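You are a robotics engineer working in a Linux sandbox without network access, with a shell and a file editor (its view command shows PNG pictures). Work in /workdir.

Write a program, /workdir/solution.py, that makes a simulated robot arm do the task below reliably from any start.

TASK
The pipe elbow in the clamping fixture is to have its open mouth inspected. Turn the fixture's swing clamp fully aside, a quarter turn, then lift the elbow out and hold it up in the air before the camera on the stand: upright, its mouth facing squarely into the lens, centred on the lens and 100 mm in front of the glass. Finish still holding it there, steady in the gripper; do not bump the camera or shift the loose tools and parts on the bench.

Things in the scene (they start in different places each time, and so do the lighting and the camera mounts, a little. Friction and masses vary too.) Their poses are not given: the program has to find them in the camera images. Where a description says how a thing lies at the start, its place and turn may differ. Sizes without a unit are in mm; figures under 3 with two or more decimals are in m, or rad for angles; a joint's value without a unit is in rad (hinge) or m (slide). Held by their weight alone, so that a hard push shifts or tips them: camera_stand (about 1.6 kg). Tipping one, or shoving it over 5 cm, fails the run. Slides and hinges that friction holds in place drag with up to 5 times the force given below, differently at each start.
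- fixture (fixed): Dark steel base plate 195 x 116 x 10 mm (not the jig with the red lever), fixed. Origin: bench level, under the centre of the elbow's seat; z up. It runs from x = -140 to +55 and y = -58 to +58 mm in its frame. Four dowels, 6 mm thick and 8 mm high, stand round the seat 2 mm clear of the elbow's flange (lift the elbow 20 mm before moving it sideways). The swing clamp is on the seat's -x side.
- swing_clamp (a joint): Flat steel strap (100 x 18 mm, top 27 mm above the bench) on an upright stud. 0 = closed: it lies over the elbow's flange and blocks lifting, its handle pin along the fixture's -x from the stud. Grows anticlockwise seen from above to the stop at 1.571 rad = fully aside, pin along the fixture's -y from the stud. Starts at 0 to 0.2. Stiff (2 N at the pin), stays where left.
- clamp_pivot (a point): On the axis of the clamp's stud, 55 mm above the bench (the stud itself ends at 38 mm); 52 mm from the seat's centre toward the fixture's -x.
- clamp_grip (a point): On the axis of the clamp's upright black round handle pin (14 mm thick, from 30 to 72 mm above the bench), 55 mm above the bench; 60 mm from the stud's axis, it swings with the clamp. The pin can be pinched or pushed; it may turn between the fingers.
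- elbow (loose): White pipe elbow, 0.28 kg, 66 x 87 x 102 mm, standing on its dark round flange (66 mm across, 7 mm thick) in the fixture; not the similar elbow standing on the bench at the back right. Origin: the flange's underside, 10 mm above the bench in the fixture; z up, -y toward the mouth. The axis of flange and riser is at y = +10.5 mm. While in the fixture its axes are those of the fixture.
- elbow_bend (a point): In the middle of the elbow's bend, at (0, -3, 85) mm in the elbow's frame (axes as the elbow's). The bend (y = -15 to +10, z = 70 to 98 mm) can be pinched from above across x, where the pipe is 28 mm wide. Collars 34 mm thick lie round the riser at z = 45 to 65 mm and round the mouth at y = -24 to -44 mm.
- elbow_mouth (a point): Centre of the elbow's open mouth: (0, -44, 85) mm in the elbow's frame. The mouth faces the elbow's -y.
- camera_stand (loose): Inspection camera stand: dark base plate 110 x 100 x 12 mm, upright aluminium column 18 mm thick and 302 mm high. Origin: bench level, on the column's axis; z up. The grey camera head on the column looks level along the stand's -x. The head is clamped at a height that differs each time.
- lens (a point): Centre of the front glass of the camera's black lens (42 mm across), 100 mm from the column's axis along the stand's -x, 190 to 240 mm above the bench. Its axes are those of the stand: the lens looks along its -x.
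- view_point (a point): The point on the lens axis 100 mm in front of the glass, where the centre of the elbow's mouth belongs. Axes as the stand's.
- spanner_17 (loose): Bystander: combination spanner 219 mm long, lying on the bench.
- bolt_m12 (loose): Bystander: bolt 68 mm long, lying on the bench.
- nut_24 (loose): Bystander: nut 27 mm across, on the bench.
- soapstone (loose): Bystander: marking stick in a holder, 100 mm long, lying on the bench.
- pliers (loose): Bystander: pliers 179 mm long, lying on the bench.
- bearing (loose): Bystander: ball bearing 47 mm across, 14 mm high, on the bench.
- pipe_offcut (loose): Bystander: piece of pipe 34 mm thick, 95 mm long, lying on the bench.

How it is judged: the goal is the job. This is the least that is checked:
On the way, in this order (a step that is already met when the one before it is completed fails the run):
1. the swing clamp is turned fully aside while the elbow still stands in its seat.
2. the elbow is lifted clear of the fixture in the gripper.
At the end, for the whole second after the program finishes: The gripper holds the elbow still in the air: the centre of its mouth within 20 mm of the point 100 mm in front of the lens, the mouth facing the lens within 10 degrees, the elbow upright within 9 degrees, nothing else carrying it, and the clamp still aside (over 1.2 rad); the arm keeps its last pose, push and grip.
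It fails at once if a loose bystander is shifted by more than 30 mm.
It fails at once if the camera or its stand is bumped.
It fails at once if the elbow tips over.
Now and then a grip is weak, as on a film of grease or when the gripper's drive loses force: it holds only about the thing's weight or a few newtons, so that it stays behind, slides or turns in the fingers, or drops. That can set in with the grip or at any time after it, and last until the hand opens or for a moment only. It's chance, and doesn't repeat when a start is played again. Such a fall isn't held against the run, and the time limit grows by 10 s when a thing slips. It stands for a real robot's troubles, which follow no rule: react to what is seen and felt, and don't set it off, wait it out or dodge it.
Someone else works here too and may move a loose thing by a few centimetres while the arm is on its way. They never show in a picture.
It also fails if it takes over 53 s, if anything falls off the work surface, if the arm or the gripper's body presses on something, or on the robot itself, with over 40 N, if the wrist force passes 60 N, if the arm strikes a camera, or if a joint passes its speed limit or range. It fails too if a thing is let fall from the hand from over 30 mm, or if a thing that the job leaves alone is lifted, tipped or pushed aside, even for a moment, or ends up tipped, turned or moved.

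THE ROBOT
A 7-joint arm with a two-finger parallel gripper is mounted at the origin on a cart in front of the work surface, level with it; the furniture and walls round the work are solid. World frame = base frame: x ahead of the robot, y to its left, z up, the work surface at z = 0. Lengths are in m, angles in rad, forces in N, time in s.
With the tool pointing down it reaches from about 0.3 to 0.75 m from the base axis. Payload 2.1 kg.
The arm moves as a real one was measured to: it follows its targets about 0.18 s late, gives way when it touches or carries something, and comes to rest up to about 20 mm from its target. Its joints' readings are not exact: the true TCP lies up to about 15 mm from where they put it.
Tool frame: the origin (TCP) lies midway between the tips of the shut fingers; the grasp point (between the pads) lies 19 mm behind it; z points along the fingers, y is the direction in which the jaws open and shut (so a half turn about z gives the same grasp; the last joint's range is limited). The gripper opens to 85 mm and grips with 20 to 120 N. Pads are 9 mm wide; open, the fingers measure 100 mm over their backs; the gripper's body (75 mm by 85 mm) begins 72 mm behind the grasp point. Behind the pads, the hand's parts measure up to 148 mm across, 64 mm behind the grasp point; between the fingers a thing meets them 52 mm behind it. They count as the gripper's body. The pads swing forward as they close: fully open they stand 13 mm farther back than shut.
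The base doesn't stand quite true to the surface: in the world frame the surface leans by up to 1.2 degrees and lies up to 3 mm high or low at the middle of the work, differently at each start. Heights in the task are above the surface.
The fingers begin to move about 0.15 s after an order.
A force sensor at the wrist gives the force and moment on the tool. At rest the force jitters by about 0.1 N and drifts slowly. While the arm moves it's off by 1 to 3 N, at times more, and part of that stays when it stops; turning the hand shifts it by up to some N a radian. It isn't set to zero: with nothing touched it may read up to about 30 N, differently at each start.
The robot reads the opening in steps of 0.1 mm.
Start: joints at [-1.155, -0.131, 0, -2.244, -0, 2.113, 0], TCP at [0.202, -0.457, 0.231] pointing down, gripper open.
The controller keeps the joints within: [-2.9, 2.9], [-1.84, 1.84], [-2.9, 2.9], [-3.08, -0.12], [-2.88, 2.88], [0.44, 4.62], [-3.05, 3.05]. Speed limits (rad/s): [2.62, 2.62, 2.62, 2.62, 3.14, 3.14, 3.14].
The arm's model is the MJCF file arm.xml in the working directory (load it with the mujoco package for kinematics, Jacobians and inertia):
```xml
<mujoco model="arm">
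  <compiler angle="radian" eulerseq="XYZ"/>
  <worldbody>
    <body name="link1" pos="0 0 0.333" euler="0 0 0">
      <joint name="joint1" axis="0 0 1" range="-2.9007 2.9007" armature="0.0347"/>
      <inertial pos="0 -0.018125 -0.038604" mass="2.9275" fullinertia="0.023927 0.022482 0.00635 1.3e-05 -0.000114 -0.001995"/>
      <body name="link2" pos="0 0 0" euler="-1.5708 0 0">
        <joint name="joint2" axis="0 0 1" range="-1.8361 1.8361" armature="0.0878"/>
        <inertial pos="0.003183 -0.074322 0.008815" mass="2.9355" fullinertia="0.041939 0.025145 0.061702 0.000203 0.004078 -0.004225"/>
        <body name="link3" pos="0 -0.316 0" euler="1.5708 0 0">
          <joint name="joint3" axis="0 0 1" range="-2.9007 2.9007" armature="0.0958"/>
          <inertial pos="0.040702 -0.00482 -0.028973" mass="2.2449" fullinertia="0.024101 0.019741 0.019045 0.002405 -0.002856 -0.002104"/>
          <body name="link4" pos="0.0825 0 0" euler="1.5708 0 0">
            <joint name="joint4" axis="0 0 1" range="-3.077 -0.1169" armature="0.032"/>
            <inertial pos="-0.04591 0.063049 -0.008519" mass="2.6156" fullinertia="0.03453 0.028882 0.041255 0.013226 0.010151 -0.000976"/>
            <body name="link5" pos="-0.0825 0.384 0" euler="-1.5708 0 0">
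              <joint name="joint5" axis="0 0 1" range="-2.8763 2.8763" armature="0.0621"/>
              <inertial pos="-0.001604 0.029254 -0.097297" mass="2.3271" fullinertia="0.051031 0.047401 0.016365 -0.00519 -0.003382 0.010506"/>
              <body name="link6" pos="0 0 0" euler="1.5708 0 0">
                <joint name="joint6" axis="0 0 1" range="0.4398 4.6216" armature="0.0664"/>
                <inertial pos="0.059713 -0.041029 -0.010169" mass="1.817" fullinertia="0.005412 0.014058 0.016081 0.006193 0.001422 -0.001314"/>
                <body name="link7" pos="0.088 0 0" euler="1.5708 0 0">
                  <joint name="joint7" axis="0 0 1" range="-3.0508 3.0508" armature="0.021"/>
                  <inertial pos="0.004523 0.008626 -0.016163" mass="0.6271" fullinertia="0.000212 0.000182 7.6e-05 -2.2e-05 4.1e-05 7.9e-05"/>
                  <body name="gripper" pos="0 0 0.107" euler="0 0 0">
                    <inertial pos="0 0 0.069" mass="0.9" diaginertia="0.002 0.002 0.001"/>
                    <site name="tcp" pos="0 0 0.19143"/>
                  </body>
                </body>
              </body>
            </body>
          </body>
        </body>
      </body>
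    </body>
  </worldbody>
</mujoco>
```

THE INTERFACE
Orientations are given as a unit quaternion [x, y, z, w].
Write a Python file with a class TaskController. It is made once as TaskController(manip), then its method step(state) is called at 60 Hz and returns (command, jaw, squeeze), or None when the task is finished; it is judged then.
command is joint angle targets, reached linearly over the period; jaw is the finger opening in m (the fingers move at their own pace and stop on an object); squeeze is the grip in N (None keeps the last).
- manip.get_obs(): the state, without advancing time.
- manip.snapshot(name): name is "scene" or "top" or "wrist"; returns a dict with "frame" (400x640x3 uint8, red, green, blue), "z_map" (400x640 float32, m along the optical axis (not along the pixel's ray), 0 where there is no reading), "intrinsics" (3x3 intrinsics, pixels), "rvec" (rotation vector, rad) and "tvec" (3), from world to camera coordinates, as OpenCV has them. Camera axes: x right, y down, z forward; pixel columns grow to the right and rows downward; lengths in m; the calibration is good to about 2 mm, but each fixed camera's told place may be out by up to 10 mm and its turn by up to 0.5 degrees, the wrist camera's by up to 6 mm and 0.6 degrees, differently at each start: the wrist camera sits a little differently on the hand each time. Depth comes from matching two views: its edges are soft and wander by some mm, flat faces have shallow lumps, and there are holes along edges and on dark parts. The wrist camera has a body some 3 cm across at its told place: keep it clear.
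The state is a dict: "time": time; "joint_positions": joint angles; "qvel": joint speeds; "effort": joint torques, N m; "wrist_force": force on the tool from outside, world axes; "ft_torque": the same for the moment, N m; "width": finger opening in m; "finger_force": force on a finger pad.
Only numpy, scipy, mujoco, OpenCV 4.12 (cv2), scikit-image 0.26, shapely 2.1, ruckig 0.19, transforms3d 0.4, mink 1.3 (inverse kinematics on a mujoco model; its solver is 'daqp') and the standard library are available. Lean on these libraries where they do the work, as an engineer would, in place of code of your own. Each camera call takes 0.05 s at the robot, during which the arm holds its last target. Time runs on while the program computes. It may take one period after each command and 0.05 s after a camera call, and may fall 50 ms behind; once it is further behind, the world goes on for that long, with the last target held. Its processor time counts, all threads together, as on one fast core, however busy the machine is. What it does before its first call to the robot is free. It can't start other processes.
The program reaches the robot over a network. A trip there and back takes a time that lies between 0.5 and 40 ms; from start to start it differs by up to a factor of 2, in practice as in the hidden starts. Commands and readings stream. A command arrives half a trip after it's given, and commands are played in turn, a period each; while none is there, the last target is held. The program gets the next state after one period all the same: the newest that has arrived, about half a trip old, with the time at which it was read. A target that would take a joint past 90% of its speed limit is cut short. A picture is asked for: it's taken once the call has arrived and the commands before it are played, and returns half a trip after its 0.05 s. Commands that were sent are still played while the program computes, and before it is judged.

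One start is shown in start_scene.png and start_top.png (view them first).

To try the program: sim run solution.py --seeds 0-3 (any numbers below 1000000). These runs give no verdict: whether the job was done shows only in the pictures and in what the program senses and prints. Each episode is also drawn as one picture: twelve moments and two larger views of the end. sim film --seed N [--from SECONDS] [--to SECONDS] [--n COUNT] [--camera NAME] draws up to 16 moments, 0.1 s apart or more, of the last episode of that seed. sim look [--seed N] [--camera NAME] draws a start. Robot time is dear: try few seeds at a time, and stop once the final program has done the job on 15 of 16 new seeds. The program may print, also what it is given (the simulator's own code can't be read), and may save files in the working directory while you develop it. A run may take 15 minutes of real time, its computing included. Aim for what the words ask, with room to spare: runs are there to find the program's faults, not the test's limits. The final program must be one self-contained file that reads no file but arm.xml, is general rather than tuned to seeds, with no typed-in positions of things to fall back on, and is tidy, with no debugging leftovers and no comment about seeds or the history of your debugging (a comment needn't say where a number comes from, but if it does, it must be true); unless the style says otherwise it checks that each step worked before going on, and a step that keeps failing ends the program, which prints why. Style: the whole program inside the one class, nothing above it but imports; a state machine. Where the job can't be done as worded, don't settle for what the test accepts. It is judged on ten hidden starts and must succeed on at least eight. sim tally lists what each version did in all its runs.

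View /workdir/start_scene.png

View /workdir/start_top.png

```bash
cd /workdir; ls -la; sim --help; sim run --help; sim look --help; sim film --help; nproc; python -V
```

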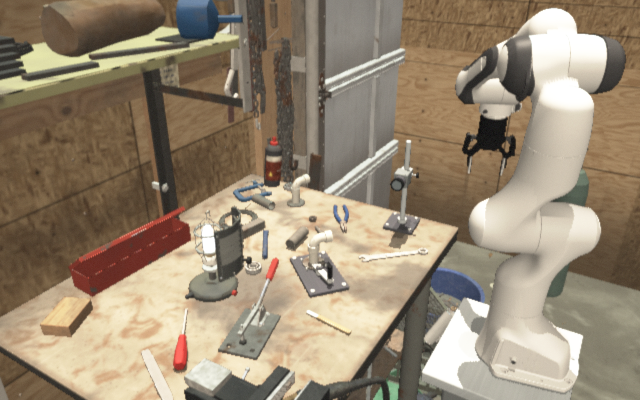

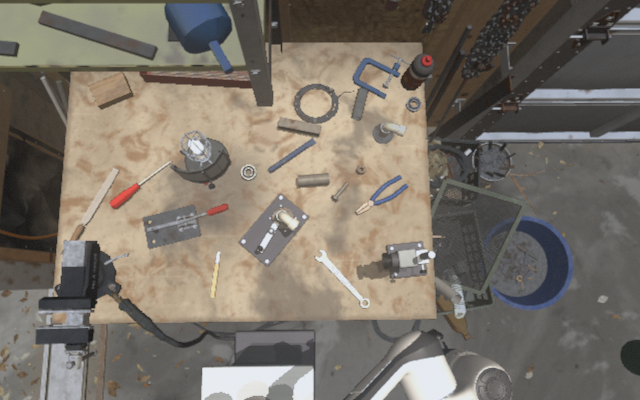

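```text
total 780
drwxr-xr-x  3 agent agent   4096 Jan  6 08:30 .
drwxr-xr-x 23 root  root    4096 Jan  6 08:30 ..
-rw-r--r--  1 agent agent   2522 Jan  1  1970 arm.xml
drwxr-xr-x  2 agent agent   4096 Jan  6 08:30 pics
-rw-r--r--  1 agent agent 397744 Jan  1  1970 start_scene.png
-rw-r--r--  1 agent agent 378955 Jan  1  1970 start_top.png
usage: sim [-h] {run,look,film,tally} ...

positional arguments:
  {run,look,film,tally}

options:
  -h, --help            show this help message and exit
usage: sim run [-h] [--seeds SEEDS] [--film] program

positional arguments:
  program

options:
  -h, --help     show this help message and exit
  --seeds SEEDS
  --film
usage: sim look [-h] [--seed SEED] [--camera CAMERA]

options:
  -h, --help       show this help message and exit
  --seed SEED
  --camera CAMERA
usage: sim film [-h] [--seed SEED] [--from START] [--to STOP] [--n N]
                [--camera CAMERA]

options:
  -h, --help       show this help message and exit
  --seed SEED
  --from START
  --to STOP
  --n N
  --camera CAMERA
4
Python 3.13.15
```

```bash
cd /workdir; for s in 1 2 3 4 5 6; do sim look --seed $s --camera top; done; sim look --seed 1 --camera wrist; ls pics; sim tally
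```

```text
picture: /workdir/pics/look_1.png
picture: /workdir/pics/look_2.png
picture: /workdir/pics/look_3.png
picture: /workdir/pics/look_4.png
picture: /workdir/pics/look_5.png
picture: /workdir/pics/look_6.png
picture: /workdir/pics/look_7.png
look_1.png
look_2.png
look_3.png
look_4.png
look_5.png
look_6.png
look_7.png
no runs yet
```

```bash
cd /workdir; python -c "
import cv2,numpy as np
im=[cv2.imread(f'pics/look_{i}.png') for i in range(1,7)]
print(im[0].shape)
cv2.imwrite('m.png',np.vstack([np.hstack(im[i:i+2]) for i in (0,2,4)]))"
```

View /workdir/m.png

View /workdir/pics/look_7.png

```text
(400, 640, 3)
```

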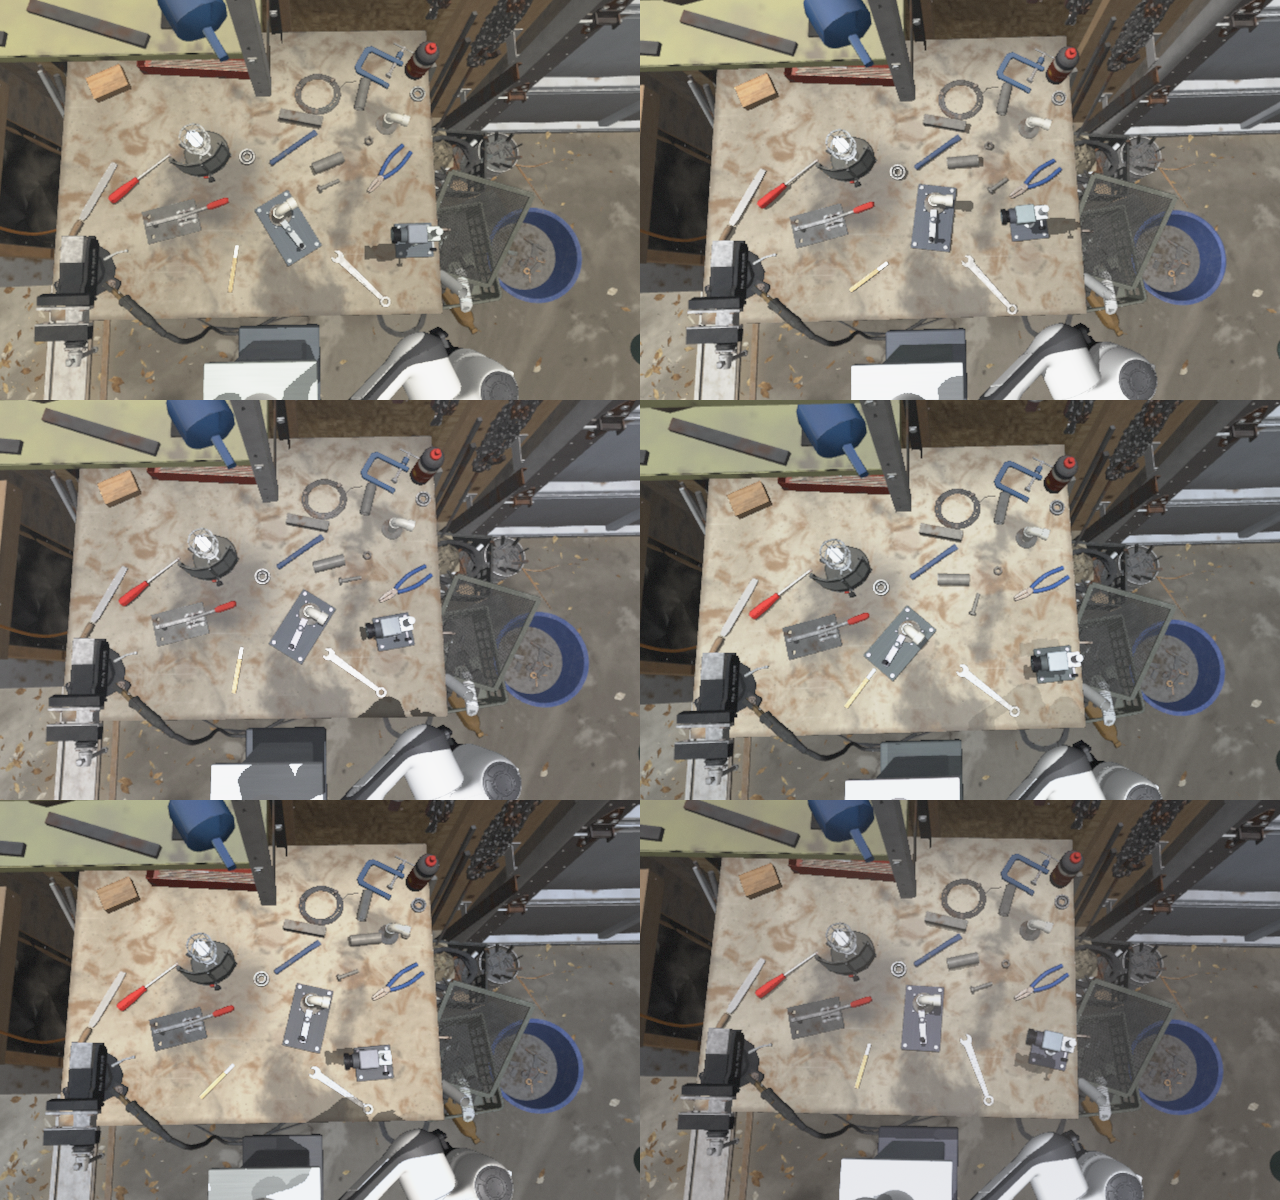

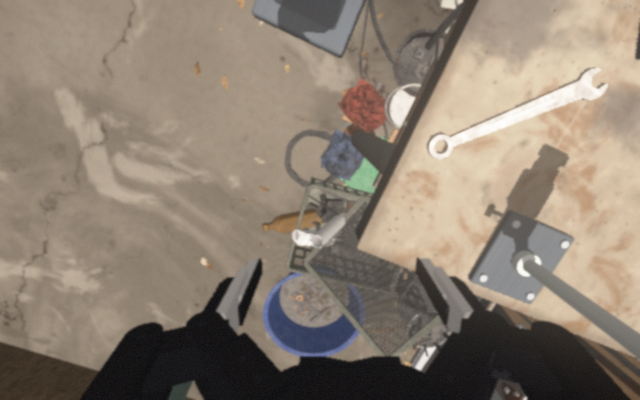

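```bash
cd /workdir; mkdir -p data; cat > cap.py <<'E'
import numpy as np, pickle, os, time
class TaskController:
    def __init__(s, m): s.m=m
    def step(s, st):
        d={n:s.m.snapshot(n) for n in ('top','scene','wrist')}
        d['st']=st
        print(st, s.m.get_obs()['time'])
        pickle.dump(d,open(f'/workdir/data/cap_{time.time():.2f}.pkl','wb'))
        return None
E
time sim run cap.py --seeds 0-5; ls data pics
```

```text
seed 0: ran (1.51 s)
  peaks (forces smoothed over 0.04 s; joint_speed as a share of its limit): {'wrist_N': 0.04, 'joint_speed': 0.0}
  printed:
    {'time': 0.0, 'joint_positions': array([-1.15500996e+00, -1.29839325e-01,  1.90276485e-05, -2.24420600e+00,
            1.34522965e-07,  2.11245995e+00,  1.89087829e-05]), 'qvel': array([-7.33606259e-04, -2.75679623e-04, -7.63246870e-04,  1.83596840e-05,
            2.60299414e-04,  1.50538256e-03,  5.76031305e-05]), 'effort': array([ -0.12353189, -26.4255692 ,  -0.2477946 ,  23.36639293,
             0.68247974,   2.46286848,   0.03988369]), 'wrist_force': array([  4.59206326,   8.9049365 , -14.92080703]), 'ft_torque': array([ 0.27310491, -0.01350455,  0.07409089]), 'finger_force': 0.0, 'width': 0.085386} 0.2
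seed 1: ran (1.52 s)
  peaks (forces smoothed over 0.04 s; joint_speed as a share of its limit): {'wrist_N': 0.04, 'joint_speed': 0.0}
  printed:
    {'time': 0.0, 'joint_positions': array([-1.15499808e+00, -1.29826365e-01,  2.19261732e-06, -2.24421770e+00,
            3.25880791e-06,  2.11249270e+00, -5.15702920e-06]), 'qvel': array([-6.22805499e-04, -4.41112121e-05,  8.15139100e-04,  8.33933075e-04,
            5.97186394e-04,  5.05324848e-04,  3.12244426e-04]), 'effort': array([  0.40543484, -26.53141176,   0.3480668 ,  23.34719095,
             0.7051574 ,   2.45846504,   0.03934392]), 'wrist_force': array([ 1.34791571, -8.43301638, -3.84601232]), 'ft_torque': array([ 0.0211904 , -0.00753388,  0.00761556]), 'finger_force': 0.0, 'width': 0.085386} 0.2083
seed 2: ran (1.52 s)
  peaks (forces smoothed over 0.04 s; joint_speed as a share of its limit): {'wrist_N': 0.05, 'joint_speed': 0.0}
  printed:
    {'time': 0.0, 'joint_positions': array([-1.15498168e+00, -1.29828121e-01,  1.00852015e-05, -2.24420704e+00,
           -9.87178320e-06,  2.11250156e+00,  2.99760965e-06]), 'qvel': array([ 4.62019919e-04,  2.27522776e-04,  3.59351068e-04, -3.73650091e-04,
            4.70261056e-04,  6.71440625e-05, -5.11208557e-04]), 'effort': array([-2.47714496e-01, -2.63977841e+01, -4.02536318e-01,  2.33728210e+01,
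            6.84912689e-01,  2.46605701e+00,  2.23876489e-02]), 'wrist_force': array([ -0.34263049,  -3.2598087 , -12.78964519]), 'ft_torque': array([ 0.08859941, -0.18502799,  0.0434841 ]), 'finger_force': 0.0, 'width': 0.085386} 0.2083
seed 3: ran (1.54 s)
  peaks (forces smoothed over 0.04 s; joint_speed as a share of its limit): {'wrist_N': 0.08, 'joint_speed': 0.0}
  printed:
    {'time': 0.0, 'joint_positions': array([-1.15499255e+00, -1.29836891e-01,  1.44478600e-05, -2.24421871e+00,
            1.96613804e-05,  2.11248401e+00,  6.78954706e-06]), 'qvel': array([-2.24129949e-05,  1.05355831e-03, -3.33345979e-04,  2.83105142e-04,
           -1.76715451e-04, -4.42233328e-04,  1.70058023e-04]), 'effort': array([ -0.53112018, -26.76299656,  -0.7266393 ,  23.24153779,
             0.67248235,   2.4459149 ,   0.04443782]), 'wrist_force': array([ 4.18605673, -0.04575812,  0.33442514]), 'ft_torque': array([-0.00553951, -0.05786077,  0.02793143]), 'finger_force': 0.0, 'width': 0.085386} 0.225
seed 4: ran (1.53 s)
  peaks (forces smoothed over 0.04 s; joint_speed as a share of its limit): {'wrist_N': 0.04, 'joint_speed': 0.0}
  printed:
    {'time': 0.0, 'joint_positions': array([-1.15499501e+00, -1.29827578e-01,  6.51437412e-06, -2.24420152e+00,
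            5.92599592e-06,  2.11248485e+00, -1.94753212e-05]), 'qvel': array([-2.88908001e-04, -4.34975989e-04, -2.31282068e-04,  2.22833500e-05,
            2.42932336e-04, -1.02701492e-04,  1.94411231e-05]), 'effort': array([ 3.21172645e-01, -2.66727925e+01,  2.29345413e-01,  2.32983115e+01,
            6.83815878e-01,  2.46619330e+00,  1.83898231e-02]), 'wrist_force': array([-10.38534761,  -0.84229561,  -3.15653718]), 'ft_torque': array([-0.03677379,  0.27761055,  0.08508765]), 'finger_force': 0.0, 'width': 0.085386} 0.225
seed 5: ran (1.5 s)
  peaks (forces smoothed over 0.04 s; joint_speed as a share of its limit): {'wrist_N': 0.05, 'joint_speed': 0.0}
  printed:
    {'time': 0.0, 'joint_positions': array([-1.15499236e+00, -1.29842819e-01,  3.41153396e-06, -2.24422635e+00,
            8.25181043e-06,  2.11246902e+00, -2.30415124e-05]), 'qvel': array([-3.04418013e-04, -3.60785161e-04,  5.61250143e-05, -2.52653806e-04,
           -1.60570764e-04, -6.82022392e-04, -2.47292648e-04]), 'effort': array([ -0.17988014, -26.29020434,  -0.32430526,  23.38676369,
             0.67721116,   2.47160472,   0.0463009 ]), 'wrist_force': array([  2.0705994 , -10.48594153,  -2.03844135]), 'ft_torque': array([-0.71030797, -0.07997266, -0.29537599]), 'finger_force': 0.0, 'width': 0.085386} 0.1917
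6 run
data:
cap_1799224392.19.pkl
cap_1799224392.21.pkl
cap_1799224392.29.pkl
cap_1799224393.24.pkl
cap_1799224398.46.pkl
cap_1799224398.57.pkl

pics:
look_1.png
look_2.png
look_3.png
look_4.png
look_5.png
look_6.png
look_7.png

real	0m16.546s
user	0m0.024s
sys	0m0.012s
```

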